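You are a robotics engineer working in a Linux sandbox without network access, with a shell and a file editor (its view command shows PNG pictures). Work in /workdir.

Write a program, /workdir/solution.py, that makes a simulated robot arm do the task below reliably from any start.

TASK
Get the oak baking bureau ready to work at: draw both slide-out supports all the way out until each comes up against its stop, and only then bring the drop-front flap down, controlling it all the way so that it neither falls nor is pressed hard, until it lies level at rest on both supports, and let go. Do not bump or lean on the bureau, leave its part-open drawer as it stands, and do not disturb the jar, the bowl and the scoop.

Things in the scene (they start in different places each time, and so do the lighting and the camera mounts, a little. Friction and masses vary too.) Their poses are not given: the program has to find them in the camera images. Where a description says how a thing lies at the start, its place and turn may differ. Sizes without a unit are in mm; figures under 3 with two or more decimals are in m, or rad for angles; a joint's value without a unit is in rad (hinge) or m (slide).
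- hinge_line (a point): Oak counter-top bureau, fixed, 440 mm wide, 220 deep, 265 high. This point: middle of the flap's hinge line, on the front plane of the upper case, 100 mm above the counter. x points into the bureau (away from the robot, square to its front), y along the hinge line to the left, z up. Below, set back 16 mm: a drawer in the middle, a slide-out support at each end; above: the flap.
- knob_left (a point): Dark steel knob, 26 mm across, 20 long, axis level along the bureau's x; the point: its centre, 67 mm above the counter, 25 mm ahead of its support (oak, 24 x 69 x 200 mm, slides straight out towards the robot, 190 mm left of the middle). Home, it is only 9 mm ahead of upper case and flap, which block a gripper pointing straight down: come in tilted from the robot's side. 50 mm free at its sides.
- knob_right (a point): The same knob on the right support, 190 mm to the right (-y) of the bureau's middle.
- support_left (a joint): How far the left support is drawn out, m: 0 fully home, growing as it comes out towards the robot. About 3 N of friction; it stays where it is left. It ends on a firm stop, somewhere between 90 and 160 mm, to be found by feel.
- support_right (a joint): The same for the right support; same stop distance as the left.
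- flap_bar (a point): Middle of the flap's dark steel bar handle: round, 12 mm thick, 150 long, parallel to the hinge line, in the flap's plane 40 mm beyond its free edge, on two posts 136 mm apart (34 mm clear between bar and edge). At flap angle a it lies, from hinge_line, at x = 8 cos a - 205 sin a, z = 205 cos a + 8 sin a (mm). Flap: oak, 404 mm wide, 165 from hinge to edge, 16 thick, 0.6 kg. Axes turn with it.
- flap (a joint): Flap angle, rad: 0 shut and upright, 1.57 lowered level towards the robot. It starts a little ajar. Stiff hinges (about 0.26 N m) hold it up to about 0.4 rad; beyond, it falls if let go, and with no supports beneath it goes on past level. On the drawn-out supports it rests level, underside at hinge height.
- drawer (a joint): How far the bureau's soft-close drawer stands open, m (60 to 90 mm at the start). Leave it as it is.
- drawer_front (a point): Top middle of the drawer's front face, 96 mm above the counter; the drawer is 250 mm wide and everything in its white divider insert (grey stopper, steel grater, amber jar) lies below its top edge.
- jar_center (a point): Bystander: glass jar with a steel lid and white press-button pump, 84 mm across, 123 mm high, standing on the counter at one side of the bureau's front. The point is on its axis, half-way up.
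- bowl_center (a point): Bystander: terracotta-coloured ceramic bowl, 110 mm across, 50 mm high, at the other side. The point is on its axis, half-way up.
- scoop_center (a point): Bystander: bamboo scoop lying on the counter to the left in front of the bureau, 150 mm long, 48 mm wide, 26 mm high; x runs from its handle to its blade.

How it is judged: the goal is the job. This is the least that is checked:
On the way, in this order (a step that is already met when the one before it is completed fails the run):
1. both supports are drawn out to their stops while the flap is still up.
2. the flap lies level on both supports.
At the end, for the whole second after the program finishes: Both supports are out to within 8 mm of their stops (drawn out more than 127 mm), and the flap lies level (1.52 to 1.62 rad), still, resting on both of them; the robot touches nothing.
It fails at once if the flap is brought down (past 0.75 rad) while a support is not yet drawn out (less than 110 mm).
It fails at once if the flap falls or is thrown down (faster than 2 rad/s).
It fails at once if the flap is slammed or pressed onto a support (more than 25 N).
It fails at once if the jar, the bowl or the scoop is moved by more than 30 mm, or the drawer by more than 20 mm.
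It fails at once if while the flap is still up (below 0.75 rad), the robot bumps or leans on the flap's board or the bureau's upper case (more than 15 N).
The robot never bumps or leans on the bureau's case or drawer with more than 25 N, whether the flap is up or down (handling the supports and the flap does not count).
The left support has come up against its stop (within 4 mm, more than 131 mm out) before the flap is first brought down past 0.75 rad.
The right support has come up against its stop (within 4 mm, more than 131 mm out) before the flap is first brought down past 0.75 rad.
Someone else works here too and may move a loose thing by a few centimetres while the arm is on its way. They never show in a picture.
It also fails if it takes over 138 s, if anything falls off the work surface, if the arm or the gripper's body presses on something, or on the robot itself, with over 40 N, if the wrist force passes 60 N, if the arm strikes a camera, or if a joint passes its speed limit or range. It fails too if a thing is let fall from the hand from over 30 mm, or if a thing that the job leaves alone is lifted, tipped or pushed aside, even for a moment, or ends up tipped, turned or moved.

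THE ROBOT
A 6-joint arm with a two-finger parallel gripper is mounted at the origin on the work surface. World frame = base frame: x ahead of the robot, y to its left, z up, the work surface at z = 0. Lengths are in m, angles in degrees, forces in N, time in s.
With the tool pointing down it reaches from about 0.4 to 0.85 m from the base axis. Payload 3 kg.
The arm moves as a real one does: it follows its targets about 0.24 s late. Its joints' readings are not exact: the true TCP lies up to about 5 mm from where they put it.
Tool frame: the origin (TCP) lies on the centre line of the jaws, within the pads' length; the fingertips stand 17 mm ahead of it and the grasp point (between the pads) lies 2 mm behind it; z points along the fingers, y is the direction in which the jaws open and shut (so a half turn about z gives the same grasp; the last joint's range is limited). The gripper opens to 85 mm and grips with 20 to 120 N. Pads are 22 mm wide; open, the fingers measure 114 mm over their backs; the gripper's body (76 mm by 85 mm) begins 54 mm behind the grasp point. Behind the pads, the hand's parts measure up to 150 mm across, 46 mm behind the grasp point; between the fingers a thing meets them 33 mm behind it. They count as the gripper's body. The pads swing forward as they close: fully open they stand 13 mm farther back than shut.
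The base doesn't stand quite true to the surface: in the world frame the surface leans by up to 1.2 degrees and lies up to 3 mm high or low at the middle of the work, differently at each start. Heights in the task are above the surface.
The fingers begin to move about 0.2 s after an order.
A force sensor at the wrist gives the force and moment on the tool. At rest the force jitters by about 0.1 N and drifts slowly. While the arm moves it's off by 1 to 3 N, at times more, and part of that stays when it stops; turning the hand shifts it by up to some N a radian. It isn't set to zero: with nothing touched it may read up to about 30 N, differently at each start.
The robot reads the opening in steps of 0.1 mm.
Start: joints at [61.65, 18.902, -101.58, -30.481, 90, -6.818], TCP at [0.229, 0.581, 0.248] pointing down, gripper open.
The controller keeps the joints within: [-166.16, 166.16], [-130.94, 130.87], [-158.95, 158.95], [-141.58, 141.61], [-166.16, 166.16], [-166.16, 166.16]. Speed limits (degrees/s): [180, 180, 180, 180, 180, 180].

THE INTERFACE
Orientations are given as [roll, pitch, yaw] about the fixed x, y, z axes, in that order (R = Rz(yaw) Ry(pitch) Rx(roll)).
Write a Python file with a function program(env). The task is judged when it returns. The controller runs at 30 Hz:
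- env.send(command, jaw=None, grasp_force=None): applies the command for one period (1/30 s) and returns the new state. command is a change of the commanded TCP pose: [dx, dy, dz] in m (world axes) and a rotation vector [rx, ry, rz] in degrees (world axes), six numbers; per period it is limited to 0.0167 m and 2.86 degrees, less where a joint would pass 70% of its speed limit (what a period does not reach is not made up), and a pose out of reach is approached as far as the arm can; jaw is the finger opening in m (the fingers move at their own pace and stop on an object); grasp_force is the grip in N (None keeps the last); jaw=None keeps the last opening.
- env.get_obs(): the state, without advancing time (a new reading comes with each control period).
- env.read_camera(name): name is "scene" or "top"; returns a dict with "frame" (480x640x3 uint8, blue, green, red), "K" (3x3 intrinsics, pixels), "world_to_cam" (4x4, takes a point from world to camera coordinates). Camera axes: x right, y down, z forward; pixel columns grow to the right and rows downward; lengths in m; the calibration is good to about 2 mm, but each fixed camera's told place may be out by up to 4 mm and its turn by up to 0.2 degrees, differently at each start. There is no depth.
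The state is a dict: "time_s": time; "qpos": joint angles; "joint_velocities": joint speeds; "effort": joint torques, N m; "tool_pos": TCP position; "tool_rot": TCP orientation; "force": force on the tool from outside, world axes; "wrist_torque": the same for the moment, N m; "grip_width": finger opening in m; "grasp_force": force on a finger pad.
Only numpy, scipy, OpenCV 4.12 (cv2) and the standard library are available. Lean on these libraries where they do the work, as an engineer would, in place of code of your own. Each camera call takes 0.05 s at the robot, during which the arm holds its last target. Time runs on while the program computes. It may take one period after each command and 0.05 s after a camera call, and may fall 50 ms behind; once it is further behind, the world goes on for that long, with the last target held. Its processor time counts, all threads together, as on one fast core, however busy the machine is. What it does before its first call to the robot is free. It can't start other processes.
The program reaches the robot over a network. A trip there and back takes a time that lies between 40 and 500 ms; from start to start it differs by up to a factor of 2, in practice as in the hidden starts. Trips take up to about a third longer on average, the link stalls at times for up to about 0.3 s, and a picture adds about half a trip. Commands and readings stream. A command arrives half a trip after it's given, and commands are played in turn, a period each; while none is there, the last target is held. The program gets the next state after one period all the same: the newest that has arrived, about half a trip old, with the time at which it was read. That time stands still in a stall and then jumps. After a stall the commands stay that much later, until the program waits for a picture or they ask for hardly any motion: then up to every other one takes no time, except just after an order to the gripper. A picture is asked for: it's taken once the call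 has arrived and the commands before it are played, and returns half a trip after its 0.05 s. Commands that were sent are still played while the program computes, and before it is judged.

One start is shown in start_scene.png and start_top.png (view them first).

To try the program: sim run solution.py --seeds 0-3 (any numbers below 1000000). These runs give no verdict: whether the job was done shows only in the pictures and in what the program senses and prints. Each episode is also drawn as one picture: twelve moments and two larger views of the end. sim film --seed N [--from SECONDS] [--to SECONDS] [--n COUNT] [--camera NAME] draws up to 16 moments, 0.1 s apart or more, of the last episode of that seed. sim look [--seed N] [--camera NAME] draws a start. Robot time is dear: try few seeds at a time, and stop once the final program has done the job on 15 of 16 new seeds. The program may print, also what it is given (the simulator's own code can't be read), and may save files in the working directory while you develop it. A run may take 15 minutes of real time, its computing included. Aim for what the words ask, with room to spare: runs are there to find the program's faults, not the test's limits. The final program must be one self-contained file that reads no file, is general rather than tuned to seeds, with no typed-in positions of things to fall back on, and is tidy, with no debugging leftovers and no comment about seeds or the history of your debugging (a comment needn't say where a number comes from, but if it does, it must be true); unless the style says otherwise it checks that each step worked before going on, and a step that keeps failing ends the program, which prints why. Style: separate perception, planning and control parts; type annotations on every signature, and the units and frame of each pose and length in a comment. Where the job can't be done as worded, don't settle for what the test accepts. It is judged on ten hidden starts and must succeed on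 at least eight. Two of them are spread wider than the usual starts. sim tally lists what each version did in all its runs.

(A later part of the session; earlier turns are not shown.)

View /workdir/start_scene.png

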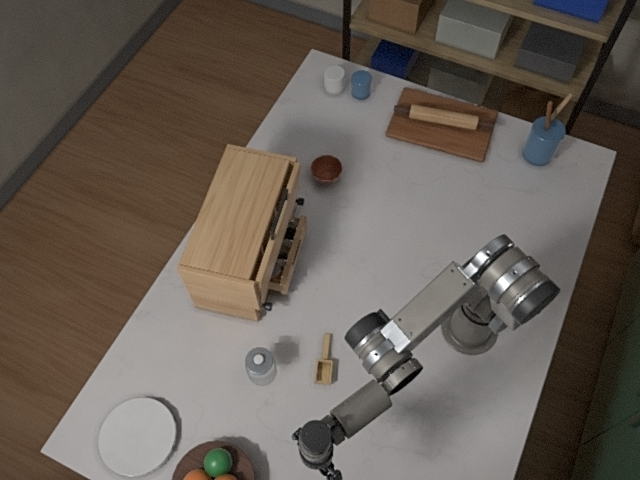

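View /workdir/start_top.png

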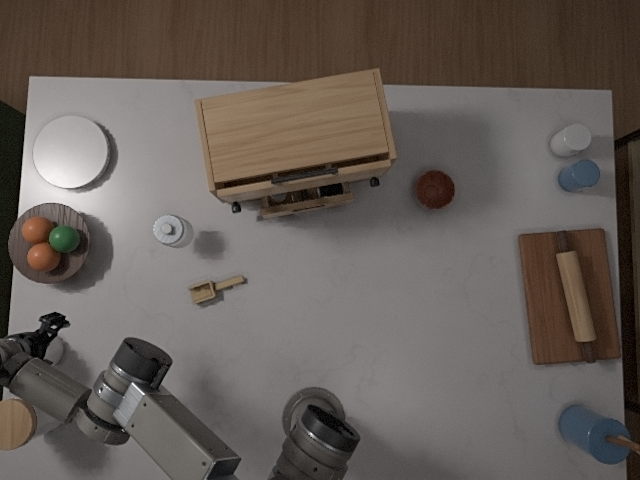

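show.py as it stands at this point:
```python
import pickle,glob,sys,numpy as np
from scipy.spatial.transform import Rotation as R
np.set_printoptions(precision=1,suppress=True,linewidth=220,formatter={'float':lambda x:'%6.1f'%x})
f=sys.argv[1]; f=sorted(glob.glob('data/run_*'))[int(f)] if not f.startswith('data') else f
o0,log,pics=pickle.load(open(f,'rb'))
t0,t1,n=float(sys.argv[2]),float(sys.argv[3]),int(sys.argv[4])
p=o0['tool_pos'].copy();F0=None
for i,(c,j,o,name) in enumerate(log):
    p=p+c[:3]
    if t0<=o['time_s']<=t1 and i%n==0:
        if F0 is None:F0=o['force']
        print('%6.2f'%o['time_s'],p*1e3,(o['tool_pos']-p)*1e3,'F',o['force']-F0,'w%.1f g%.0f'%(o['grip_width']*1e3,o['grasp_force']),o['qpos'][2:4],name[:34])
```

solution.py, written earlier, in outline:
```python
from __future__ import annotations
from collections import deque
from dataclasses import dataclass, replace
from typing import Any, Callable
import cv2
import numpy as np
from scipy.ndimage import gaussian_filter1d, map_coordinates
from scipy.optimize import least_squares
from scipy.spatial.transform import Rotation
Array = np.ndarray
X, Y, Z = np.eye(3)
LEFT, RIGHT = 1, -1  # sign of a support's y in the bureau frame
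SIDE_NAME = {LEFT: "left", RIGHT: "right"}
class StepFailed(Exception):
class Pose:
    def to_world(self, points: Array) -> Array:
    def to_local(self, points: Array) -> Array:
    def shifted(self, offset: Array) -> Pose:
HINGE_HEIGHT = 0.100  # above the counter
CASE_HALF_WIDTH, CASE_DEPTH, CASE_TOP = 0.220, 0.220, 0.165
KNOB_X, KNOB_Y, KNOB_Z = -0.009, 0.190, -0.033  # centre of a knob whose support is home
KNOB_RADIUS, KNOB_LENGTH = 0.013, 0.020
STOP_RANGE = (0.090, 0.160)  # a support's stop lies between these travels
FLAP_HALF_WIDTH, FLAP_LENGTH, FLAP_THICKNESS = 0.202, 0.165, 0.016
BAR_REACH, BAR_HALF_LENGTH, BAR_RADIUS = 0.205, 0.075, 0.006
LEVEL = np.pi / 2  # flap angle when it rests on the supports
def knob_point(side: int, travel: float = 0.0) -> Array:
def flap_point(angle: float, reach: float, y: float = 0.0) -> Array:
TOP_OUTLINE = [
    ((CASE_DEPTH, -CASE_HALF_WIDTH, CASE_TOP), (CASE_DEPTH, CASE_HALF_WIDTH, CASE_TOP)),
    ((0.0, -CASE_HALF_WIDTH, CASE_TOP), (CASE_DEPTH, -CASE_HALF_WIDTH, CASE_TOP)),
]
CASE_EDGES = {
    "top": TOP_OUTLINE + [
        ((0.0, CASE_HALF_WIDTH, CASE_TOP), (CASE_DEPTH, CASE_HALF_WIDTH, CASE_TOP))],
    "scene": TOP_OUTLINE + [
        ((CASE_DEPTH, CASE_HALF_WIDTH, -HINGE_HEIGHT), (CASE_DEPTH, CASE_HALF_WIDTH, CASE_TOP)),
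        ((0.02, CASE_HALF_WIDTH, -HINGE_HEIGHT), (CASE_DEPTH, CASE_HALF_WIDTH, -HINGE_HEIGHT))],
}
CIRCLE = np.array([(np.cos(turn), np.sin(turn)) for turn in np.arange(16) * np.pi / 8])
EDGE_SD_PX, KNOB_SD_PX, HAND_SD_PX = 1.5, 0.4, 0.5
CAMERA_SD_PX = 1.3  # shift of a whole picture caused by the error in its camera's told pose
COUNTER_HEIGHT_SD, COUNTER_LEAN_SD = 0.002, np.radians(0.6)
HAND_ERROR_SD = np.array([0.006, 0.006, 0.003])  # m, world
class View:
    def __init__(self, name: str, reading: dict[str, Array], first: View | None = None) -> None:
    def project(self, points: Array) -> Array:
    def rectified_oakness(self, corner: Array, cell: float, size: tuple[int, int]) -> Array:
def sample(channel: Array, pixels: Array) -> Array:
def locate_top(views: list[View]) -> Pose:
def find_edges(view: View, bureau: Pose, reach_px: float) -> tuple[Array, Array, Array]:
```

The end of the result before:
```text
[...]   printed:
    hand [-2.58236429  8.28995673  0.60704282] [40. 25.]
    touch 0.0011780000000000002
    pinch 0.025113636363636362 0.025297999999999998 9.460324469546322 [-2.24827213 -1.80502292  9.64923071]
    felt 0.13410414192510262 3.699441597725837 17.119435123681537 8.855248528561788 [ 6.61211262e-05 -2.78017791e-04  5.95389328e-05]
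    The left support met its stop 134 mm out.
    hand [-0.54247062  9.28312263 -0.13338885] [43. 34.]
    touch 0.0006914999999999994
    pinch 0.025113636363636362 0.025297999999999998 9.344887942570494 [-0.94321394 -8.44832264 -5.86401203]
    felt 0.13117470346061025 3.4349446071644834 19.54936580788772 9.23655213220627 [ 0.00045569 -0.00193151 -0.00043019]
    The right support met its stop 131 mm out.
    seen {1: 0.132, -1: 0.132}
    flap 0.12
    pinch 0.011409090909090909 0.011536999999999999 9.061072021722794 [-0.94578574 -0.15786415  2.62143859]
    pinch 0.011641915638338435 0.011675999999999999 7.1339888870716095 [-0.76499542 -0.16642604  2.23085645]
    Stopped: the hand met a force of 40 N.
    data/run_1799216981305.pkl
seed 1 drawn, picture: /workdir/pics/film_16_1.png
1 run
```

```bash
cd /workdir; python3 show.py -1 38 50 10; python3 show.py -1 62 90 6
```

View /workdir/pics/film_16_1.png

```text
 38.33 [ 639.5  -80.0   67.4] [   0.2    0.1    0.6] F [   0.0    0.0    0.0] w46.0 g0 [-113.6 -123.7] centre<draw_support<draw_supports
 38.65 [ 639.5  -80.0   67.4] [   0.2    0.1    0.6] F [   0.1   -0.1   -0.0] w44.9 g0 [-113.6 -123.7] centre<draw_support<draw_supports
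 39.00 [ 639.5  -80.0   67.4] [   0.2    0.1    0.6] F [   0.2    0.0    0.1] w41.8 g0 [-113.6 -123.7] centre<draw_support<draw_supports
 39.33 [ 639.5  -80.0   67.4] [   0.2    0.1    0.6] F [   0.1   -0.0   -0.0] w40.2 g0 [-113.6 -123.7] centre<draw_support<draw_supports
 39.65 [ 639.5  -80.0   67.4] [   0.2    0.1    0.6] F [   0.2   -0.1   -0.0] w38.8 g0 [-113.6 -123.7] centre<draw_support<draw_supports
 40.00 [ 639.5  -80.0   67.4] [   0.2    0.1    0.6] F [   0.0    0.0   -0.1] w35.7 g0 [-113.6 -123.7] centre<draw_support<draw_supports
 40.33 [ 639.5  -80.0   67.4] [   0.2    0.1    0.6] F [  -0.0   -0.1   -0.1] w33.9 g0 [-113.6 -123.7] centre<draw_support<draw_supports
 40.67 [ 639.5  -80.0   67.4] [   0.2    0.1    0.6] F [  -0.0   -0.1   -0.0] w32.4 g0 [-113.6 -123.7] centre<draw_support<draw_supports
 40.99 [ 639.5  -80.0   67.4] [   0.2    0.1    0.6] F [   0.1    0.0   -0.0] w29.6 g0 [-113.6 -123.7] centre<draw_support<draw_supports
 41.33 [ 639.5  -80.0   67.4] [   0.2    0.1    0.6] F [   0.1   -0.1    0.1] w27.8 g0 [-113.6 -123.7] centre<draw_support<draw_supports
 41.67 [ 639.7  -80.6   67.3] [   0.1    0.3    0.6] F [   3.8   -7.0    3.2] w26.3 g4 [-113.6 -123.7] settle<follow<centre<draw_support<
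 41.99 [ 639.7  -80.7   67.3] [   0.2    0.4    0.5] F [  -0.3    0.2    0.5] w28.4 g0 [-113.6 -123.7] pinch<draw_support<draw_supports
 42.33 [ 639.7  -80.8   67.2] [   0.3    0.2    0.3] F [  -0.8   -8.5   -6.0] w25.3 g9 [-113.5 -123.6] pinch<draw_support<draw_supports
 42.66 [ 639.8  -81.0   67.2] [   0.2    0.4    0.3] F [  -0.8   -8.3   -5.9] w25.3 g9 [-113.5 -123.6] pinch<draw_support<draw_supports
 42.99 [ 639.7  -81.3   67.1] [   0.3    0.7    0.3] F [  -1.1   -9.3    0.5] w25.3 g10 [-113.5 -123.6] glide<draw_support<draw_supports
 43.33 [ 637.8  -82.0   67.1] [   2.1    1.4    0.3] F [  -1.0   -9.3    0.5] w25.3 g10 [-113.5 -123.6] glide<draw_support<draw_supports
 43.67 [ 634.0  -83.1   67.1] [   6.0    2.5    0.3] F [  -0.8  -10.0    7.4] w25.3 g10 [-113.5 -123.5] glide<draw_support<draw_supports
 43.99 [ 628.3  -84.7   67.1] [  10.7    4.1    0.1] F [   7.0  -16.1   14.8] w25.3 g11 [-113.7 -123.5] glide<draw_support<draw_supports
 44.33 [ 621.0  -86.9   67.1] [  13.3    5.1    0.1] F [   7.3  -15.4   15.4] w25.3 g11 [-114.9 -123.3] glide<draw_support<draw_supports
 44.67 [ 612.2  -89.3   67.1] [  15.5    6.0    0.3] F [   7.0  -14.9   14.7] w25.3 g11 [-116.5 -122.9] glide<draw_support<draw_supports
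 45.00 [ 602.4  -92.0   67.1] [  17.3    6.8    0.4] F [   7.1  -13.0   15.0] w25.3 g11 [-118.4 -122.4] glide<draw_support<draw_supports
 45.33 [ 591.8  -94.8   67.1] [  19.0    7.5    0.5] F [   6.3  -10.0   15.8] w25.3 g11 [-120.4 -121.8] glide<draw_support<draw_supports
 45.66 [ 580.7  -97.6   67.2] [  19.9    7.9    0.5] F [   5.8   -8.2   15.9] w25.3 g11 [-122.7 -121.1] glide<draw_support<draw_supports
 46.00 [ 569.7 -100.3   67.3] [  20.0    8.1    0.5] F [   5.2   -6.1   16.8] w25.3 g11 [-125.0 -120.3] glide<draw_support<draw_supports
 46.33 [ 559.1 -102.9   67.4] [  19.7    8.2    0.6] F [   4.5   -3.6   16.7] w25.3 g11 [-127.2 -119.4] glide<draw_support<draw_supports
 46.66 [ 549.2 -105.2   67.4] [  19.3    8.1    0.7] F [   3.8   -2.1   16.8] w25.3 g11 [-129.3 -118.5] glide<draw_support<draw_supports
 46.98 [ 540.4 -107.3   67.5] [  17.6    8.1   -1.4] F [   3.1    1.5   26.1] w25.3 g12 [-131.1 -118.6] glide<draw_support<draw_supports
 47.33 [ 533.1 -108.8   67.5] [  15.5    7.4   -1.3] F [   2.7    3.6   28.2] w25.3 g12 [-132.8 -119.7] glide<draw_support<draw_supports
 47.66 [ 527.4 -109.9   67.6] [  13.1    6.7   -1.2] F [   3.3    2.9   28.8] w25.3 g12 [-134.2 -120.7] glide<draw_support<draw_supports
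 48.00 [ 523.7 -110.5   67.7] [  10.3    5.8   -1.2] F [   3.6    2.7   29.3] w25.3 g12 [-135.3 -121.5] glide<draw_support<draw_supports
 48.33 [ 521.9 -110.8   67.7] [   7.4    4.9   -1.1] F [   3.6    2.0   27.6] w25.3 g12 [-136.1 -122.1] glide<draw_support<draw_supports
 48.67 [ 520.4 -110.9   67.8] [   6.1    4.5   -1.1] F [   3.1    1.3   25.9] w25.3 g12 [-136.6 -122.4] feel<draw_support<draw_supports
 48.99 [ 518.5 -111.3   67.8] [   6.7    4.5   -1.1] F [   3.6    1.1   24.9] w25.3 g12 [-136.8 -122.6] feel<draw_support<draw_supports
 49.33 [ 516.5 -111.6   67.8] [   6.7    4.4   -1.1] F [   3.5    1.2   24.4] w25.3 g12 [-137.1 -122.9] feel<draw_support<draw_supports
 49.66 [ 514.5 -112.0   67.9] [   6.7    4.3   -1.1] F [   3.4   -0.1   22.1] w25.3 g12 [-137.5 -123.1] feel<draw_support<draw_supports
 50.00 [ 512.6 -112.4   67.9] [   6.6    4.2   -1.0] F [   3.7    0.1   20.9] w25.3 g11 [-137.8 -123.3] feel<draw_support<draw_supports
 62.12 [ 499.8  229.8  347.4] [-109.6  145.9    1.6] F [   0.0    0.0    0.0] w50.0 g0 [-104.2  -14.0] move<follow<take_bar<lower_flap
 62.31 [ 538.2  180.0  347.4] [-103.3  138.2    1.7] F [  -3.9    3.7    0.7] w50.0 g0 [-104.7  -14.0] move<follow<take_bar<lower_flap
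 62.52 [ 568.2  141.1  347.4] [ -89.2  115.5    1.7] F [  -1.5    2.6    1.1] w50.0 g0 [-103.9  -14.0] move<follow<take_bar<lower_flap
 62.72 [ 587.9  115.5  347.4] [ -68.3   89.0    2.9] F [  -0.7    3.2   -0.4] w50.0 g0 [-101.5  -14.0] move<follow<take_bar<lower_flap
 62.92 [ 596.0  105.0  347.4] [ -42.9   56.2    3.8] F [  -0.9    3.5    1.3] w50.0 g0 [ -98.5  -13.9] move<follow<take_bar<lower_flap
 63.11 [ 596.2  104.7  347.4] [ -20.4   26.0    3.8] F [  -1.4    2.6    0.7] w50.0 g0 [ -95.9  -13.5] settle<follow<take_bar<lower_flap
 63.32 [ 596.2  104.7  347.4] [  -6.2    7.3    3.0] F [  -0.6    3.0   -0.2] w50.0 g0 [ -94.1  -13.2] settle<follow<take_bar<lower_flap
 63.51 [ 596.2  104.7  347.4] [  -1.4    1.7    1.4] F [  -1.2    3.0   -0.2] w50.0 g0 [ -93.4  -13.1] settle<follow<take_bar<lower_flap
 63.71 [ 596.2  104.7  347.4] [  -0.2    0.4    0.8] F [  -1.5    3.6    0.3] w50.0 g0 [ -93.3  -13.1] settle<follow<take_bar<lower_flap
 63.92 [ 596.2  104.7  347.4] [   0.1    0.2    0.7] F [  -1.3    3.5    0.1] w50.0 g0 [ -93.2  -13.1] move<approach<take_bar<lower_flap
 64.11 [ 596.2  104.7  345.8] [   0.2    0.1    2.2] F [  -1.3    3.6    0.0] w50.0 g0 [ -93.2  -13.1] move<approach<take_bar<lower_flap
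 64.31 [ 596.2  104.7  342.0] [   0.3    0.1    6.0] F [  -1.4    3.4    0.1] w50.0 g0 [ -93.2  -13.1] move<approach<take_bar<lower_flap
 64.52 [ 596.1  104.8  336.4] [   0.3    0.1   11.2] F [  -1.4    3.5    0.3] w50.0 g0 [ -93.2  -13.1] move<approach<take_bar<lower_flap
 64.72 [ 596.1  104.8  329.4] [   1.1    0.1   16.7] F [  -1.1    4.0    0.7] w50.0 g0 [ -93.5  -13.5] move<approach<take_bar<lower_flap
 64.91 [ 596.1  104.8  321.8] [   0.6    0.1   18.3] F [  -1.2    3.7    0.8] w50.0 g0 [ -94.3  -14.5] move<approach<take_bar<lower_flap
 65.12 [ 596.0  104.8  314.2] [   0.4    0.0   18.8] F [  -1.2    3.6   -0.1] w50.0 g0 [ -95.3  -15.8] move<approach<take_bar<lower_flap
 65.31 [ 596.0  104.8  307.4] [   0.4    0.0   18.4] F [  -1.1    4.3    0.2] w50.0 g0 [ -96.3  -17.0] move<approach<take_bar<lower_flap
 65.51 [ 596.0  104.9  302.1] [   0.4    0.0   16.2] F [  -2.1    4.1   -0.4] w50.0 g0 [ -97.3  -18.4] move<approach<take_bar<lower_flap
 65.71 [ 596.0  104.9  298.6] [   0.4   -0.0   12.6] F [  -0.9    3.9    0.5] w50.0 g0 [ -98.2  -19.7] move<approach<take_bar<lower_flap
 65.92 [ 596.0  104.9  297.4] [   0.3   -0.0    7.6] F [  -1.4    3.1   -0.2] w50.0 g0 [ -99.0  -20.8] move<approach<take_bar<lower_flap
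 66.11 [ 596.0  104.9  297.4] [   0.3   -0.0    3.6] F [  -1.9    2.9    0.2] w50.0 g0 [ -99.5  -21.5] settle<approach<take_bar<lower_fla
 66.31 [ 596.0  104.9  297.4] [   0.3   -0.0    1.4] F [  -1.3    3.4    0.4] w50.0 g0 [ -99.7  -21.9] settle<approach<take_bar<lower_fla
 66.51 [ 596.0  104.9  297.4] [   0.3   -0.0    0.8] F [  -1.6    3.3    0.4] w50.0 g0 [ -99.8  -22.0] settle<approach<take_bar<lower_fla
 66.70 [ 596.0  104.9  297.4] [   0.3   -0.0    0.6] F [  -1.7    3.5    0.2] w50.0 g0 [ -99.8  -22.1] pinch<take_bar<lower_flap
 66.91 [ 596.0  104.9  297.4] [   0.3   -0.0    0.6] F [  -1.7    3.4    0.2] w50.0 g0 [ -99.8  -22.1] pinch<take_bar<lower_flap
 67.11 [ 596.0  104.9  297.4] [   0.3   -0.0    0.6] F [  -1.6    3.6    0.1] w49.1 g0 [ -99.8  -22.1] pinch<take_bar<lower_flap
 67.31 [ 596.0  104.9  297.4] [   0.3   -0.0    0.6] F [  -1.8    3.5    0.2] w45.2 g0 [ -99.8  -22.1] pinch<take_bar<lower_flap
 67.51 [ 596.0  104.9  297.4] [   0.3   -0.0    0.6] F [  -1.6    3.5    0.3] w41.1 g0 [ -99.8  -22.1] pinch<take_bar<lower_flap
 67.71 [ 596.0  104.9  297.4] [   0.3   -0.0    0.6] F [  -1.6    3.3    0.2] w37.1 g0 [ -99.8  -22.1] pinch<take_bar<lower_flap
 67.91 [ 596.0  104.9  297.4] [   0.3   -0.0    0.6] F [  -1.7    3.4    0.4] w33.1 g0 [ -99.8  -22.1] pinch<take_bar<lower_flap
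 68.11 [ 596.0  104.9  297.4] [   0.3   -0.0    0.6] F [  -1.6    3.5    0.2] w29.2 g0 [ -99.8  -22.1] pinch<take_bar<lower_flap
 68.31 [ 596.0  104.9  297.4] [   0.3   -0.0    0.6] F [  -1.7    3.6    0.2] w25.2 g0 [ -99.8  -22.1] pinch<take_bar<lower_flap
 68.51 [ 596.0  104.9  297.4] [   0.3   -0.0    0.6] F [  -1.6    3.6    0.2] w21.1 g0 [ -99.8  -22.1] pinch<take_bar<lower_flap
 68.72 [ 596.0  104.9  297.4] [   0.3   -0.0    0.6] F [  -1.6    3.4    0.2] w17.0 g0 [ -99.8  -22.1] pinch<take_bar<lower_flap
 68.92 [ 596.0  104.9  297.4] [   0.3   -0.0    0.6] F [  -3.3    3.0    1.5] w12.9 g1 [ -99.8  -22.1] pinch<take_bar<lower_flap
 69.12 [ 596.0  104.9  297.5] [   0.3   -0.0    0.6] F [  -2.3    3.3    2.9] w11.5 g9 [ -99.8  -22.1] pinch<take_bar<lower_flap
 69.31 [ 595.9  104.9  297.5] [   0.3   -0.0    0.6] F [  -2.4    3.1    2.9] w11.5 g9 [ -99.8  -22.1] pinch<take_bar<lower_flap
 69.51 [ 595.9  104.9  297.5] [   0.3   -0.0    0.6] F [  -2.5    3.2    3.1] w11.5 g9 [ -99.8  -22.1] pinch<take_bar<lower_flap
 69.71 [ 595.9  104.9  297.5] [   0.3   -0.0    0.5] F [  -2.3    3.3    3.0] w11.5 g9 [ -99.8  -22.1] pinch<take_bar<lower_flap
 69.91 [ 595.9  104.9  297.5] [   0.3   -0.0    0.5] F [  -2.7    3.3    3.0] w11.5 g9 [ -99.8  -22.1] pinch<take_bar<lower_flap
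 70.11 [ 595.9  104.9  297.6] [   0.3   -0.0    0.5] F [  -2.4    3.1    2.7] w11.7 g7 [ -99.8  -22.1] pinch<take_bar<lower_flap
 70.31 [ 595.9  104.9  297.6] [   0.3   -0.0    0.5] F [  -2.3    3.3    2.6] w11.7 g7 [ -99.8  -22.1] pinch<take_bar<lower_flap
 70.52 [ 595.9  104.9  297.6] [   0.3   -0.0    0.5] F [  -2.4    3.2    2.6] w11.7 g7 [ -99.8  -22.1] pinch<take_bar<lower_flap
 70.71 [ 595.9  104.9  297.6] [   0.3   -0.0    0.4] F [  -2.3    3.3    2.6] w11.7 g7 [ -99.8  -22.1] pinch<take_bar<lower_flap
 70.91 [ 595.7  104.8  297.6] [   0.5    0.1    0.4] F [  -2.4    3.2    2.7] w11.7 g7 [ -99.8  -22.1] glide<lower_flap
 71.12 [ 595.0  104.6  297.6] [   1.3    0.2    0.5] F [  -2.3    3.3    2.6] w11.7 g7 [ -99.8  -22.1] glide<lower_flap
 71.32 [ 593.7  104.4  297.5] [   2.5    0.5    0.6] F [  -2.5    3.3    2.7] w11.7 g7 [ -99.8  -22.1] glide<lower_flap
 71.51 [ 592.1  104.0  297.4] [   4.1    0.9    0.5] F [  -1.5    2.9   13.5] w11.7 g8 [ -99.8  -22.1] glide<lower_flap
 71.71 [ 589.9  103.4  297.4] [   6.0    1.4   -0.2] F [  -1.0    2.0   19.0] w11.7 g8 [-100.0  -22.2] glide<lower_flap
 71.91 [ 587.2  102.8  297.5] [   7.1    1.8   -1.3] F [  -1.3    2.0   18.1] w11.7 g8 [-100.3  -22.3] glide<lower_flap
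 72.11 [ 584.1  102.1  297.4] [   8.1    2.2   -1.4] F [   0.8   -7.0   15.6] w11.7 g8 [-100.7  -22.3] glide<lower_flap
 72.31 [ 580.6  101.2  297.1] [   8.9    2.9   -1.6] F [   2.1  -10.4   10.6] w11.7 g8 [-101.2  -22.4] glide<lower_flap
 72.51 [ 576.6  100.3  296.6] [   9.8    3.1   -1.6] F [   0.4   -5.9   10.4] w11.7 g8 [-101.7  -22.5] glide<lower_flap
 72.71 [ 572.3   99.3  295.9] [  10.6    3.4   -1.4] F [   1.9   -6.0    7.4] w11.7 g8 [-102.4  -22.6] glide<lower_flap
 72.91 [ 567.6   98.2  295.0] [  11.4    3.6   -1.2] F [   1.3   -5.8    6.9] w11.7 g8 [-103.2  -22.8] glide<lower_flap
 73.11 [ 562.5   97.0  293.9] [  12.2    3.9   -0.9] F [   1.0   -5.5    5.8] w11.7 g8 [-104.0  -23.0] glide<lower_flap
 73.31 [ 557.2   95.7  292.5] [  12.9    4.1   -0.5] F [   1.4   -4.7    3.6] w11.7 g7 [-105.0  -23.3] glide<lower_flap
 73.51 [ 551.6   94.4  290.8] [  13.6    4.4    0.0] F [   1.4   -3.5    2.3] w11.7 g7 [-106.0  -23.6] glide<lower_flap
 73.72 [ 545.7   93.0  288.8] [  13.9    4.5    0.6] F [   0.9   -3.3    1.3] w11.7 g7 [-107.2  -24.0] glide<lower_flap
 73.91 [ 539.5   91.6  286.5] [  14.7    4.8    1.3] F [   0.1   -1.9    1.7] w11.7 g7 [-108.3  -24.4] glide<lower_flap
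 74.11 [ 533.3   90.1  283.9] [  15.2    5.0    2.1] F [   0.5   -1.4    0.8] w11.7 g7 [-109.5  -24.9] glide<lower_flap
 74.32 [ 526.8   88.6  280.9] [  14.6    4.8    3.1] F [   3.3    5.1  -12.8] w11.7 g6 [-111.0  -25.4] glide<lower_flap
 74.51 [ 520.4   87.1  277.4] [  14.9    4.9    4.8] F [   4.0    4.8  -14.8] w11.7 g6 [-112.4  -25.9] glide<lower_flap
 74.72 [ 514.0   85.6  273.6] [  14.9    4.9    6.0] F [   4.4    5.0  -12.7] w11.7 g6 [-113.8  -26.6] glide<lower_flap
 74.92 [ 507.5   84.0  269.4] [  15.1    5.0    7.3] F [   3.6    6.1   -9.3] w11.7 g6 [-115.3  -27.4] glide<lower_flap
 75.12 [ 501.0   82.5  265.0] [  15.4    5.0    8.6] F [   3.2    6.1   -9.0] w11.7 g6 [-116.8  -28.2] glide<lower_flap
 75.31 [ 494.6   81.0  260.2] [  15.7    5.1   10.1] F [   3.2    7.2   -7.7] w11.7 g7 [-118.3  -29.0] glide<lower_flap
 75.51 [ 488.3   79.5  255.1] [  15.7    5.1   11.3] F [   1.0    7.2   -4.0] w11.7 g7 [-119.9  -30.0] glide<lower_flap
 75.71 [ 482.0   78.1  249.8] [  15.6    5.0   12.5] F [  -0.6    9.8   -1.8] w11.7 g7 [-121.4  -31.0] glide<lower_flap
 75.92 [ 476.0   76.7  244.3] [  15.2    4.8   13.2] F [  -1.3    8.6   -0.1] w11.7 g7 [-123.1  -32.1] glide<lower_flap
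 76.11 [ 470.1   75.3  238.5] [  15.0    4.7   14.1] F [  -3.6    8.7    1.7] w11.7 g7 [-124.7  -33.1] glide<lower_flap
 76.31 [ 464.5   74.0  232.4] [  14.5    4.5   14.7] F [  -3.1    8.2    0.7] w11.7 g7 [-126.3  -34.3] glide<lower_flap
 76.51 [ 459.2   72.8  226.2] [  13.9    4.3   15.2] F [  -2.2    9.0    1.0] w11.7 g7 [-127.9  -35.6] glide<lower_flap
 76.71 [ 454.2   71.6  219.9] [  13.2    4.1   15.7] F [  -3.3    8.2    0.6] w11.7 g7 [-129.5  -36.9] glide<lower_flap
 76.90 [ 449.4   70.5  213.4] [  12.7    3.9   16.3] F [  -2.5    8.1    1.2] w11.7 g7 [-130.9  -38.2] glide<lower_flap
 77.12 [ 445.0   69.5  206.9] [  11.4    3.5   16.1] F [  -3.0    8.8    0.3] w11.7 g7 [-132.6  -39.8] glide<lower_flap
 77.31 [ 441.0   68.6  200.3] [  10.9    3.3   17.1] F [   1.4    9.8   -3.7] w11.7 g7 [-134.0  -41.3] glide<lower_flap
 77.51 [ 437.5   67.8  193.6] [  10.3    3.2   18.9] F [  19.3   12.4  -17.4] w11.7 g11 [-135.4  -42.9] glide<lower_flap
```

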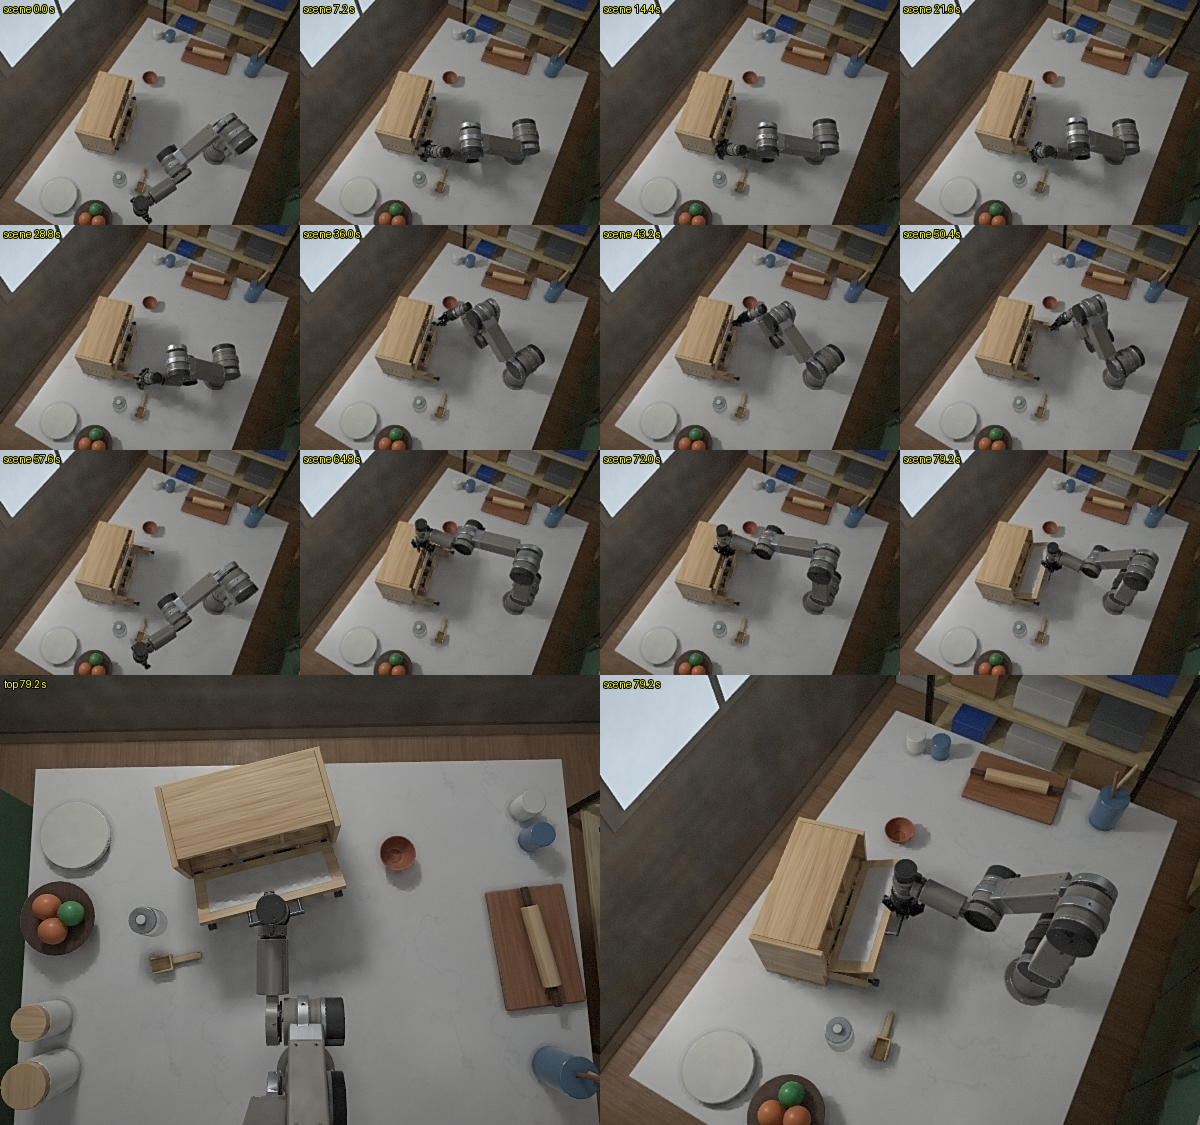

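```bash
cd /workdir; cat > jerr.py <<'E'
import pickle,glob,sys
from solution import *
np.set_printoptions(precision=1,suppress=True,linewidth=220,formatter={'float':lambda x:'%7.2f'%x})
o0,log,pics=pickle.load(open(sorted(glob.glob('data/run_*'))[int(sys.argv[1])],'rb'))
t0,t1,n=float(sys.argv[2]),float(sys.argv[3]),int(sys.argv[4])
p=o0['tool_pos']+[.0002,.0001,.0006];r=Rotation.from_euler('xyz',o0['tool_rot'],degrees=True);Q=[]
for c,j,o,name in log:
    p=p+c[:3];r=Rotation.from_rotvec(c[3:],degrees=True)*r;Q.append(np.degrees(solve_joints(Pose(p,r))))
Q=np.array(Q);M=np.array([o['qpos'] for _,_,o,_ in log]);T=np.array([o['time_s'] for _,_,o,_ in log])
I=np.where((T>t0)&(T<t1))[0]
def at(d): return np.array([np.interp(I-d,np.arange(len(Q)),Q[:,k]) for k in range(6)]).T
ds=np.arange(5,35,.1);d=ds[np.argmin([np.std((at(d)-M[I])[:,2]) for d in ds])];print('delay',d/30)
C=at(d)
for k,i in enumerate(I):
    if k%n==0: print('%.2f'%T[i],M[i,:4],'err',M[i]-C[k],'v',log[i][2]['joint_velocities'][:4],'tau',log[i][2]['effort'][:4],'F',log[i][2]['force']-log[I[0]][2]['force'])
E
python3 jerr.py -1 70.5 80 4;python3 jerr.py -1 76.9 80 1 | cut -c1-45,130-; python3 jerr.py -1 42.5 52 8
```

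```text
delay 0.4833333333333322
70.52 [   2.85   12.53  -99.81  -22.06] err [  -0.05    0.01   -0.03   -0.04    0.07   -0.04] v [   0.04   -0.03    0.02   -0.01] tau [  -5.36   -6.16    9.10  -12.71] F [   0.00    0.00    0.00]
70.64 [   2.85   12.53  -99.81  -22.06] err [  -0.05    0.01   -0.03   -0.04    0.07   -0.04] v [   0.06    0.08   -0.01    0.08] tau [  -5.22   -6.42    9.28  -12.52] F [   0.06   -0.03    0.24]
70.78 [   2.85   12.53  -99.81  -22.06] err [  -0.05    0.01   -0.03   -0.04    0.07   -0.04] v [  -0.06   -0.06    0.09   -0.07] tau [  -4.78   -7.08    9.71  -12.09] F [   0.26   -0.05    0.04]
70.91 [   2.85   12.53  -99.81  -22.06] err [  -0.05    0.01   -0.03   -0.04    0.07   -0.04] v [  -0.07   -0.00   -0.08   -0.03] tau [  -4.33   -7.78   10.18  -11.62] F [   0.02    0.00    0.08]
71.05 [   2.85   12.53  -99.81  -22.06] err [  -0.05    0.01   -0.04   -0.05    0.07   -0.04] v [  -0.02    0.01   -0.13    0.00] tau [  -3.85   -8.62   10.69  -11.09] F [  -0.02   -0.00    0.12]
71.17 [   2.85   12.53  -99.82  -22.06] err [  -0.05    0.01   -0.04   -0.05    0.07   -0.04] v [  -0.09    0.07   -0.11    0.01] tau [  -3.50  -10.25   10.64  -10.66] F [   0.10   -0.00    0.13]
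71.32 [   2.85   12.53  -99.81  -22.06] err [  -0.05    0.02   -0.02   -0.05    0.07   -0.04] v [   0.02   -0.01   -0.02   -0.04] tau [  -3.32  -15.39    8.36  -10.42] F [  -0.08    0.05    0.16]
71.45 [   2.85   12.53  -99.82  -22.07] err [  -0.05    0.07    0.03   -0.03    0.07   -0.03] v [  -0.01   -0.25   -0.78    0.03] tau [  -3.49  -25.36    5.22  -10.64] F [   1.47    0.24    3.85]
71.58 [   2.85   12.53  -99.86  -22.10] err [  -0.04    0.14    0.10   -0.04    0.06   -0.02] v [   0.15   -0.20   -0.70   -1.37] tau [  -4.08  -35.04    0.38   -9.66] F [  -1.26   -0.93   14.46]
71.71 [   2.85   12.53  -99.97  -22.21] err [  -0.02    0.25    0.13   -0.11    0.07   -0.01] v [   0.13   -0.10   -1.05   -0.40] tau [  -4.94  -47.91   -0.96   -8.70] F [   1.42   -1.20   16.42]
71.84 [   2.84   12.47 -100.16  -22.24] err [  -0.01    0.34    0.13   -0.09    0.06    0.00] v [  -0.07   -1.23   -1.58   -0.20] tau [  -6.03  -50.83   -0.37   -9.03] F [   1.44   -1.10   15.31]
71.97 [   2.83   12.30 -100.39  -22.29] err [  -0.01    0.34    0.13   -0.08    0.06    0.03] v [  -0.18   -1.42   -1.83   -0.37] tau [  -7.37  -51.64    0.03   -9.21] F [   1.82   -2.98   14.65]
72.11 [   2.82   12.10 -100.66  -22.34] err [   0.01    0.35    0.13   -0.08    0.04    0.05] v [  -0.14   -1.79   -2.10   -0.40] tau [  -8.93  -52.35    0.22   -9.25] F [   3.22  -10.20   13.04]
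72.24 [   2.82   11.87 -100.98  -22.38] err [   0.04    0.37    0.12   -0.07    0.04    0.08] v [   0.07   -1.77   -2.54   -0.19] tau [ -10.72  -53.90    1.21   -9.68] F [   4.18  -13.24    9.80]
72.38 [   2.80   11.61 -101.33  -22.43] err [   0.05    0.39    0.10   -0.05    0.04    0.11] v [  -0.57   -2.26   -2.82   -0.53] tau [  -8.92  -54.88    2.03  -10.13] F [   3.36  -10.93    8.50]
72.51 [   2.76   11.32 -101.73  -22.50] err [   0.05    0.40    0.09   -0.04    0.05    0.15] v [  -0.18   -2.20   -3.13   -0.64] tau [ -10.45  -55.56    2.78  -10.53] F [   2.81   -9.15    7.83]
72.65 [   2.72   10.98 -102.20  -22.59] err [   0.05    0.39    0.06   -0.03    0.05    0.19] v [  -0.25   -2.34   -3.47   -0.73] tau [ -10.42  -56.12    3.23  -10.82] F [   3.74   -9.62    6.73]
72.78 [   2.68   10.63 -102.68  -22.70] err [   0.05    0.40    0.05   -0.02    0.05    0.23] v [  -0.23   -2.57   -3.90   -0.87] tau [ -10.57  -56.31    3.59  -11.06] F [   3.92   -8.58    4.48]
72.91 [   2.64   10.29 -103.17  -22.82] err [   0.06    0.43    0.07   -0.00    0.05    0.20] v [  -0.31   -2.98   -3.96   -1.15] tau [ -10.62  -57.01    4.18  -11.34] F [   3.69   -9.03    4.29]
73.04 [   2.59    9.90 -103.73  -22.96] err [   0.06    0.44    0.07    0.01    0.05    0.18] v [  -0.35   -2.91   -4.41   -1.33] tau [ -11.16  -57.31    4.66  -11.59] F [   3.84   -8.21    3.04]
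73.17 [   2.54    9.48 -104.34  -23.13] err [   0.06    0.45    0.06    0.02    0.05    0.19] v [  -0.33   -3.17   -4.55   -1.26] tau [ -11.17  -57.68    5.12  -11.84] F [   2.87   -7.63    1.44]
73.31 [   2.48    9.05 -104.98  -23.32] err [   0.07    0.45    0.06    0.03    0.05    0.19] v [  -0.32   -3.51   -4.95   -1.45] tau [ -11.27  -57.70    5.31  -12.02] F [   3.81   -7.90    1.07]
73.43 [   2.43    8.63 -105.61  -23.51] err [   0.08    0.49    0.10    0.05    0.05    0.19] v [  -0.41   -3.40   -5.21   -1.58] tau [ -11.61  -57.92    5.73  -12.22] F [   3.33   -7.19    0.64]
73.58 [   2.36    8.13 -106.36  -23.75] err [   0.08    0.47    0.06    0.05    0.05    0.19] v [  -0.50   -3.54   -5.32   -1.93] tau [ -11.99  -57.56    5.80  -12.34] F [   3.10   -6.43   -0.03]
73.72 [   2.30    7.61 -107.16  -24.02] err [   0.08    0.44    0.01    0.04    0.06    0.19] v [  -0.58   -3.72   -5.69   -2.03] tau [ -12.29  -57.39    5.98  -12.47] F [   3.34   -6.51   -1.26]
73.85 [   2.23    7.12 -107.94  -24.29] err [   0.09    0.44    0.01    0.04    0.06    0.19] v [  -0.59   -3.66   -5.89   -2.08] tau [ -12.66  -57.21    6.13  -12.57] F [   3.55   -5.17   -1.25]
73.97 [   2.16    6.64 -108.70  -24.57] err [   0.10    0.48    0.06    0.06    0.06    0.19] v [  -0.57   -3.93   -6.23   -2.26] tau [ -13.00  -56.86    6.21  -12.66] F [   3.16   -4.50   -1.10]
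74.11 [   2.09    6.12 -109.54  -24.89] err [   0.10    0.48    0.06    0.07    0.06    0.19] v [  -0.72   -4.00   -6.35   -2.36] tau [ -13.21  -56.41    6.22  -12.71] F [   2.93   -4.61   -1.77]
74.24 [   2.00    5.54 -110.45  -25.22] err [   0.10    0.43    0.03    0.09    0.07    0.13] v [  -0.74   -4.98   -7.45   -2.41] tau [ -14.60  -60.49    8.91  -14.09] F [   4.36   -1.22   -8.11]
74.38 [   1.87    4.85 -111.48  -25.58] err [   0.06    0.27   -0.10    0.10    0.10    0.06] v [  -0.78   -4.56   -7.03   -2.83] tau [ -15.55  -64.25   12.29  -15.74] F [   6.03    1.84  -16.32]
74.51 [   1.78    4.32 -112.35  -25.95] err [   0.06    0.28   -0.05    0.12    0.13    0.07] v [  -0.53   -4.08   -6.98   -2.85] tau [ -16.08  -64.01   12.09  -15.72] F [   6.44    1.55  -17.34]
74.65 [   1.68    3.75 -113.35  -26.40] err [   0.05    0.24   -0.10    0.08    0.13    0.06] v [  -0.80   -3.98   -7.20   -3.37] tau [ -16.18  -62.97   11.66  -15.55] F [   6.61    2.19  -16.80]
74.78 [   1.59    3.23 -114.32  -26.86] err [   0.05    0.24   -0.09    0.07    0.14    0.07] v [  -0.68   -3.76   -7.28   -3.60] tau [ -16.27  -61.53   11.01  -15.30] F [   6.52    2.81  -14.98]
74.92 [   1.49    2.71 -115.30  -27.36] err [   0.06    0.23   -0.07    0.06    0.14    0.06] v [  -0.76   -3.79   -7.30   -3.98] tau [ -16.39  -59.76   10.19  -14.95] F [   5.97    2.91  -11.88]
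75.04 [   1.40    2.24 -116.23  -27.87] err [   0.06    0.24    0.01    0.08    0.15    0.07] v [  -0.70   -3.69   -7.53   -4.08] tau [ -16.52  -57.93    9.32  -14.60] F [   4.67    2.56  -10.46]
75.17 [   1.30    1.73 -117.25  -28.43] err [   0.07    0.21    0.02    0.07    0.15    0.05] v [  -0.72   -3.64   -7.66   -4.23] tau [ -16.53  -57.63    9.42  -14.71] F [   5.62    2.97  -11.98]
75.31 [   1.20    1.24 -118.29  -29.02] err [   0.07    0.18    0.03    0.06    0.15    0.04] v [  -0.93   -3.74   -7.95   -4.76] tau [ -17.18  -56.67    8.86  -14.52] F [   5.60    3.93  -10.30]
75.44 [   1.10    0.76 -119.33  -29.64] err [   0.07    0.16    0.04    0.06    0.15    0.04] v [  -0.81   -3.65   -7.83   -4.60] tau [ -17.68  -54.92    8.36  -14.33] F [   4.00    4.49   -8.21]
75.58 [   0.98    0.29 -120.45  -30.32] err [   0.06    0.11   -0.02    0.00    0.16    0.02] v [  -0.91   -3.46   -8.20   -5.05] tau [ -18.32  -53.13    7.68  -14.10] F [   3.28    5.51   -5.65]
75.71 [   0.88   -0.11 -121.45  -30.95] err [   0.07    0.11    0.06    0.04    0.16    0.02] v [  -0.72   -3.21   -7.93   -5.17] tau [ -18.72  -51.41    7.06  -13.90] F [   1.82    6.54   -4.38]
75.85 [   0.77   -0.54 -122.57  -31.70] err [   0.06    0.08    0.00   -0.02    0.16    0.02] v [  -0.88   -2.74   -8.07   -5.43] tau [ -18.57  -49.62    6.37  -13.65] F [  -0.27    5.97   -1.68]
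75.97 [   0.66   -0.88 -123.58  -32.38] err [   0.06    0.09    0.08    0.03    0.16    0.02] v [  -0.94   -2.50   -8.05   -5.45] tau [ -18.64  -48.92    6.23  -13.63] F [  -0.40    5.53   -1.79]
76.11 [   0.55   -1.21 -124.66  -33.13] err [   0.06    0.08    0.08    0.03    0.16    0.02] v [  -0.84   -2.27   -8.03   -5.67] tau [ -18.46  -48.18    6.04  -13.65] F [  -1.19    5.45   -0.91]
76.24 [   0.43   -1.51 -125.73  -33.90] err [   0.05    0.08    0.08    0.03    0.16    0.02] v [  -0.81   -2.02   -8.02   -5.89] tau [ -18.27  -47.80    5.99  -13.69] F [  -1.14    5.01   -1.11]
76.38 [   0.32   -1.77 -126.81  -34.71] err [   0.05    0.08    0.07    0.03    0.16    0.02] v [  -0.85   -1.75   -8.08   -6.26] tau [ -18.62  -47.44    5.95  -13.74] F [  -0.44    5.33   -2.34]
76.51 [   0.20   -2.00 -127.87  -35.55] err [   0.04    0.07    0.07    0.04    0.16    0.02] v [  -0.78   -1.44   -7.93   -6.28] tau [ -18.42  -47.08    5.81  -13.76] F [   0.17    5.80   -1.53]
76.64 [   0.09   -2.18 -128.93  -36.43] err [   0.03    0.07    0.07    0.04    0.16    0.01] v [  -0.82   -1.28   -7.89   -6.54] tau [ -18.45  -46.70    5.72  -13.81] F [  -0.98    5.60   -1.87]
76.78 [  -0.02   -2.31 -129.97  -37.34] err [   0.03    0.06    0.07    0.04    0.16    0.01] v [  -0.79   -0.88   -7.99   -6.95] tau [ -18.38  -46.38    5.54  -13.85] F [  -0.19    5.32   -2.30]
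76.90 [  -0.13   -2.40 -130.94  -38.22] err [   0.03    0.06    0.13    0.11    0.16    0.01] v [  -0.78   -0.59   -7.68   -7.15] tau [ -18.38  -46.00    5.44  -13.87] F [  -0.08    4.88   -1.38]
77.04 [  -0.24   -2.44 -132.02  -39.25] err [   0.01    0.05    0.07    0.05    0.16    0.00] v [  -0.88   -0.09   -7.63   -7.48] tau [ -18.21  -45.59    5.25  -13.92] F [  -0.70    5.54   -1.21]
77.17 [  -0.34   -2.44 -132.95  -40.20] err [   0.01    0.03    0.12    0.11    0.16    0.00] v [  -0.67    0.03   -7.40   -7.58] tau [ -18.19  -42.28    5.14  -13.94] F [  -0.14    4.89   -1.84]
77.31 [  -0.45   -2.44 -133.99  -41.30] err [   0.00   -0.04    0.06    0.05    0.16   -0.01] v [  -0.73    0.01   -7.27   -7.82] tau [ -18.53  -31.63    5.03  -14.01] F [   3.81    6.59   -6.28]
77.44 [  -0.54   -2.44 -134.94  -42.38] err [   0.00   -0.16    0.06    0.05    0.17   -0.01] v [  -0.67   -0.05   -7.04   -8.23] tau [ -18.89  -15.86    4.52  -13.94] F [  14.25    9.09  -15.09]
77.58 [  -0.64   -2.44 -135.89  -43.57] err [  -0.01   -0.34    0.03   -0.04    0.24   -0.02] v [  -0.64    0.07   -6.66   -8.54] tau [ -18.12    7.20    2.68  -13.22] F [  31.25   10.29  -26.69]
delay 0.5166666666666654
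76.94 [  -0.16   -2.42 -131.26  -38.52] err [ tau [ -18.30  -45.81    5.39  -13.88] F [   0.00    0.00    0.00]
76.97 [  -0.19   -2.43 -131.51  -38.76] err [ tau [ -18.17  -45.64    5.33  -13.89] F [  -0.72   -0.44    0.29]
77.01 [  -0.21   -2.44 -131.77  -39.01] err [ tau [ -18.21  -45.71    5.29  -13.89] F [  -0.57   -0.31    1.13]
77.04 [  -0.24   -2.44 -132.02  -39.25] err [ tau [ -18.21  -45.59    5.25  -13.92] F [  -0.75   -0.19    1.30]
77.08 [  -0.27   -2.44 -132.27  -39.50] err [ tau [ -18.22  -45.40    5.31  -13.92] F [  -0.84   -0.43    0.74]
77.12 [  -0.30   -2.44 -132.58  -39.82] err [ tau [ -18.30  -44.45    5.27  -13.94] F [  -0.63   -0.12    0.28]
77.14 [  -0.32   -2.44 -132.77  -40.01] err [ tau [ -18.26  -43.47    5.24  -13.96] F [  -0.55   -0.89    0.65]
77.17 [  -0.34   -2.44 -132.95  -40.20] err [ tau [ -18.19  -42.28    5.14  -13.94] F [  -0.19   -0.84    0.67]
77.21 [  -0.37   -2.44 -133.26  -40.52] err [ tau [ -18.28  -39.80    5.11  -13.97] F [   0.30   -0.35    0.32]
77.23 [  -0.39   -2.44 -133.44  -40.72] err [ tau [ -18.35  -37.99    5.09  -13.98] F [   0.63    0.41   -0.94]
77.28 [  -0.43   -2.44 -133.75  -41.04] err [ tau [ -18.48  -34.68    5.07  -13.99] F [   1.72    0.19   -1.99]
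77.31 [  -0.45   -2.44 -133.99  -41.30] err [ tau [ -18.53  -31.63    5.03  -14.01] F [   3.76    0.86   -3.76]
77.35 [  -0.48   -2.44 -134.29  -41.64] err [ tau [ -18.62  -27.32    4.94  -14.01] F [   6.09    2.20   -5.22]
77.38 [  -0.50   -2.44 -134.53  -41.90] err [ tau [ -18.71  -23.46    4.83  -14.00] F [   8.85    3.12   -7.33]
77.41 [  -0.52   -2.44 -134.70  -42.10] err [ tau [ -18.78  -20.33    4.71  -13.98] F [  10.70    2.99   -9.49]
77.44 [  -0.54   -2.44 -134.94  -42.38] err [ tau [ -18.89  -15.86    4.52  -13.94] F [  14.20    3.36  -12.57]
77.48 [  -0.57   -2.44 -135.22  -42.72] err [ tau [ -18.61   -9.75    4.11  -13.79] F [  18.53    3.18  -15.09]
77.51 [  -0.59   -2.44 -135.39  -42.93] err [ tau [ -18.12   -5.81    3.69  -13.60] F [  21.63    3.39  -17.42]
77.54 [  -0.61   -2.44 -135.62  -43.21] err [ tau [ -18.22   -0.26    3.28  -13.44] F [  25.78    4.20  -19.40]
77.58 [  -0.64   -2.44 -135.89  -43.57] err [ tau [ -18.12    7.20    2.68  -13.22] F [  31.20    4.55  -24.18]
77.62 [  -0.67   -2.41 -136.11  -43.86] err [ tau [ -18.12    1.70    2.13  -12.92] F [  31.71    4.21  -23.49]
delay 0.5366666666666653
42.52 [ -23.92   68.14 -113.52 -123.60] err [   0.04    0.08    0.05   -0.10   -0.18    0.10] v [  -0.01    0.00    0.05    0.10] tau [   7.89  -15.61   20.70    2.47] F [   0.00    0.00    0.00]
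42.79 [ -23.92   68.14 -113.52 -123.60] err [   0.05    0.08    0.04   -0.10   -0.18    0.11] v [  -0.09   -0.07   -0.03    0.00] tau [   7.30  -15.53   21.14    2.77] F [  -0.17   -0.10   -0.09]
43.05 [ -23.92   68.13 -113.52 -123.58] err [   0.06    0.07    0.03   -0.10   -0.18    0.12] v [   0.06   -0.11    0.03    0.16] tau [   6.36  -15.38   21.92    2.49] F [  -0.36   -1.01    6.47]
43.33 [ -23.92   68.13 -113.52 -123.57] err [   0.08    0.07    0.02   -0.12   -0.19    0.14] v [  -0.03   -0.00    0.03    0.06] tau [   5.06  -16.40   21.81    3.20] F [  -0.33   -0.98    6.44]
43.59 [ -23.92   68.13 -113.52 -123.58] err [   0.11    0.12    0.09   -0.16   -0.20    0.20] v [  -0.11   -0.02    0.13    0.09] tau [   1.11  -29.39   10.62    4.67] F [  -0.34   -0.94    6.49]
43.87 [ -23.93   68.13 -113.53 -123.54] err [   0.22    0.34    0.47   -0.21   -0.17    0.28] v [   0.03   -0.08   -0.74    0.79] tau [  -7.06  -61.61  -15.52    5.76] F [   5.52   -2.95   16.03]
44.12 [ -24.07   67.81 -114.15 -123.44] err [   0.25    0.41    0.56   -0.26   -0.13    0.24] v [  -0.90   -1.95   -3.37    0.69] tau [  -7.03  -63.19  -19.45    7.34] F [   8.00   -7.43   22.06]
44.38 [ -24.30   67.25 -115.14 -123.22] err [   0.25    0.41    0.56   -0.25   -0.06    0.23] v [  -1.17   -2.39   -4.17    0.92] tau [  -7.29  -63.29  -19.53    7.33] F [   7.36   -6.36   21.52]
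44.67 [ -24.64   66.48 -116.49 -122.90] err [   0.23    0.35    0.44   -0.22    0.03    0.17] v [  -1.30   -2.92   -5.28    1.33] tau [  -7.72  -63.35  -19.57    7.26] F [   7.65   -6.53   20.64]
44.92 [ -24.99   65.64 -117.92 -122.54] err [   0.24    0.36    0.45   -0.22    0.12    0.18] v [  -1.37   -3.40   -5.88    1.31] tau [  -8.68  -63.20  -19.45    7.27] F [   7.45   -5.18   20.97]
45.19 [ -25.39   64.66 -119.56 -122.08] err [   0.26    0.35    0.43   -0.22    0.18    0.17] v [  -1.61   -3.98   -6.41    1.77] tau [  -9.76  -62.78  -19.37    7.32] F [   6.95   -2.38   21.83]
45.46 [ -25.84   63.59 -121.31 -121.55] err [   0.28    0.34    0.41   -0.21    0.24    0.17] v [  -1.78   -4.00   -6.77    2.18] tau [ -10.97  -62.49  -19.12    7.34] F [   6.50   -0.77   22.49]
45.73 [ -26.31   62.45 -123.12 -120.95] err [   0.29    0.34    0.40   -0.21    0.30    0.16] v [  -1.91   -4.39   -6.78    2.31] tau [ -12.02  -62.13  -18.90    7.33] F [   5.97    0.07   21.74]
46.00 [ -26.82   61.22 -125.01 -120.27] err [   0.29    0.30    0.34   -0.18    0.34    0.13] v [  -1.94   -4.44   -6.85    2.64] tau [ -12.95  -61.73  -18.64    7.29] F [   5.84    2.22   22.72]
46.26 [ -27.31   60.05 -126.75 -119.57] err [   0.33    0.35    0.40   -0.20    0.40    0.17] v [  -1.86   -4.57   -6.92    2.72] tau [ -13.72  -61.31  -18.39    7.23] F [   5.23    4.02   22.96]
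46.53 [ -27.83   58.81 -128.53 -118.80] err [   0.33    0.32    0.36   -0.18    0.43    0.15] v [  -1.94   -4.57   -6.20    2.93] tau [ -14.42  -60.92  -18.10    7.17] F [   4.96    5.67   23.12]
46.78 [ -28.34   57.98 -130.02 -118.49] err [   0.32    0.68    0.51   -0.64    0.64    0.29] v [  -2.33   -2.02   -5.35    0.01] tau [ -15.24  -56.52  -19.01    3.99] F [   5.14    6.35   28.08]
47.06 [ -28.94   57.73 -131.48 -118.83] err [   0.39    0.52    0.47   -0.05    0.44    0.25] v [  -2.13   -0.34   -5.04   -3.37] tau [ -17.89  -54.33  -18.90   -5.84] F [   3.61   12.22   32.92]
47.33 [ -29.55   57.66 -132.76 -119.70] err [   0.42    0.50    0.49   -0.02    0.42    0.26] v [  -2.24   -0.14   -4.61   -3.20] tau [ -17.97  -53.46  -19.29   -5.58] F [   3.38   11.91   34.08]
47.59 [ -30.12   57.64 -133.90 -120.51] err [   0.44    0.50    0.52   -0.00    0.42    0.28] v [  -2.07    0.04   -3.87   -2.77] tau [ -17.79  -52.80  -19.63   -5.39] F [   3.88   11.04   34.77]
47.86 [ -30.60   57.64 -134.87 -121.21] err [   0.45    0.49    0.55    0.02    0.42    0.29] v [  -1.69   -0.04   -3.30   -2.20] tau [ -17.48  -51.84  -19.92   -5.29] F [   4.17   11.44   35.11]
48.12 [ -31.00   57.64 -135.64 -121.77] err [   0.46    0.48    0.58    0.04    0.40    0.31] v [  -1.34   -0.01   -2.42   -1.74] tau [ -17.18  -50.04  -19.93   -5.43] F [   4.23   10.57   34.31]
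48.39 [ -31.29   57.64 -136.22 -122.18] err [   0.47    0.47    0.61    0.08    0.36    0.33] v [  -0.86   -0.01   -1.69   -1.30] tau [ -16.87  -48.11  -19.85   -5.67] F [   4.07   10.77   32.94]
48.67 [ -31.47   57.64 -136.57 -122.44] err [   0.48    0.45    0.64    0.11    0.33    0.35] v [  -0.46    0.00   -1.06   -0.71] tau [ -16.51  -46.63  -19.76   -5.90] F [   3.80    9.66   31.81]
48.93 [ -31.55   57.64 -136.77 -122.58] err [   0.46    0.44    0.61    0.10    0.31    0.32] v [  -0.48    0.03   -0.79   -0.65] tau [ -16.33  -45.51  -19.82   -6.19] F [   4.35    9.45   30.76]
49.19 [ -31.67   57.64 -137.01 -122.76] err [   0.46    0.43    0.60    0.10    0.28    0.32] v [  -0.52   -0.18   -1.14   -0.84] tau [ -16.42  -44.10  -19.73   -6.29] F [   4.43    9.13   30.49]
49.46 [ -31.81   57.64 -137.28 -122.95] err [   0.45    0.42    0.60    0.12    0.27    0.32] v [  -0.55    0.04   -1.02   -0.75] tau [ -16.00  -42.53  -19.67   -6.66] F [   4.36    8.45   28.54]
49.73 [ -31.95   57.65 -137.56 -123.15] err [   0.45    0.41    0.60    0.13    0.25    0.32] v [  -0.36    0.02   -1.10   -0.64] tau [ -15.93  -40.83  -19.54   -6.95] F [   4.37    8.10   27.72]
50.00 [ -32.10   57.65 -137.84 -123.35] err [   0.45    0.39    0.59    0.14    0.23    0.31] v [  -0.45    0.24   -1.05   -0.72] tau [ -15.90  -39.04  -19.37   -7.25] F [   4.38    8.42   26.78]
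50.27 [ -32.25   57.65 -138.12 -123.53] err [   0.45    0.38    0.58    0.15    0.22    0.31] v [  -0.42   -0.06   -1.04   -0.68] tau [ -15.93  -37.23  -19.18   -7.57] F [   4.34    8.31   25.57]
50.52 [ -32.39   57.65 -138.38 -123.71] err [   0.45    0.36    0.59    0.17    0.20    0.32] v [  -0.69   -0.05   -1.05   -0.85] tau [ -15.98  -35.38  -18.98   -7.91] F [   4.16    8.48   24.90]
50.79 [ -32.53   57.65 -138.65 -123.90] err [   0.45    0.34    0.58    0.18    0.19    0.32] v [  -0.49    0.11   -0.95   -0.61] tau [ -16.04  -33.36  -18.75   -8.28] F [   4.24    8.49   23.60]
51.06 [ -32.68   57.65 -138.93 -124.08] err [   0.45    0.33    0.57    0.20    0.17    0.32] v [  -0.53   -0.05   -1.03   -0.70] tau [ -16.13  -31.24  -18.50   -8.67] F [   4.09    9.02   21.99]
51.33 [ -32.79   57.65 -139.13 -124.20] err [   0.49    0.31    0.64    0.27    0.17    0.31] v [  -0.57    0.09   -0.90   -0.42] tau [ -18.38  -29.03  -22.12  -10.82] F [  20.83    9.66    9.06]
51.59 [ -32.93   57.65 -139.40 -124.35] err [   0.50    0.29    0.64    0.32    0.12    0.31] v [  -0.38    0.02   -0.73   -0.51] tau [ -18.51  -26.94  -21.33  -11.66] F [  20.53    9.96    6.14]
51.86 [ -32.98   57.65 -139.49 -124.41] err [   0.53    0.28    0.68    0.36    0.10    0.34] v [  -0.09   -0.02   -0.00   -0.00] tau [ -18.68  -26.50  -21.17  -11.78] F [  20.41   10.19    5.95]
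```

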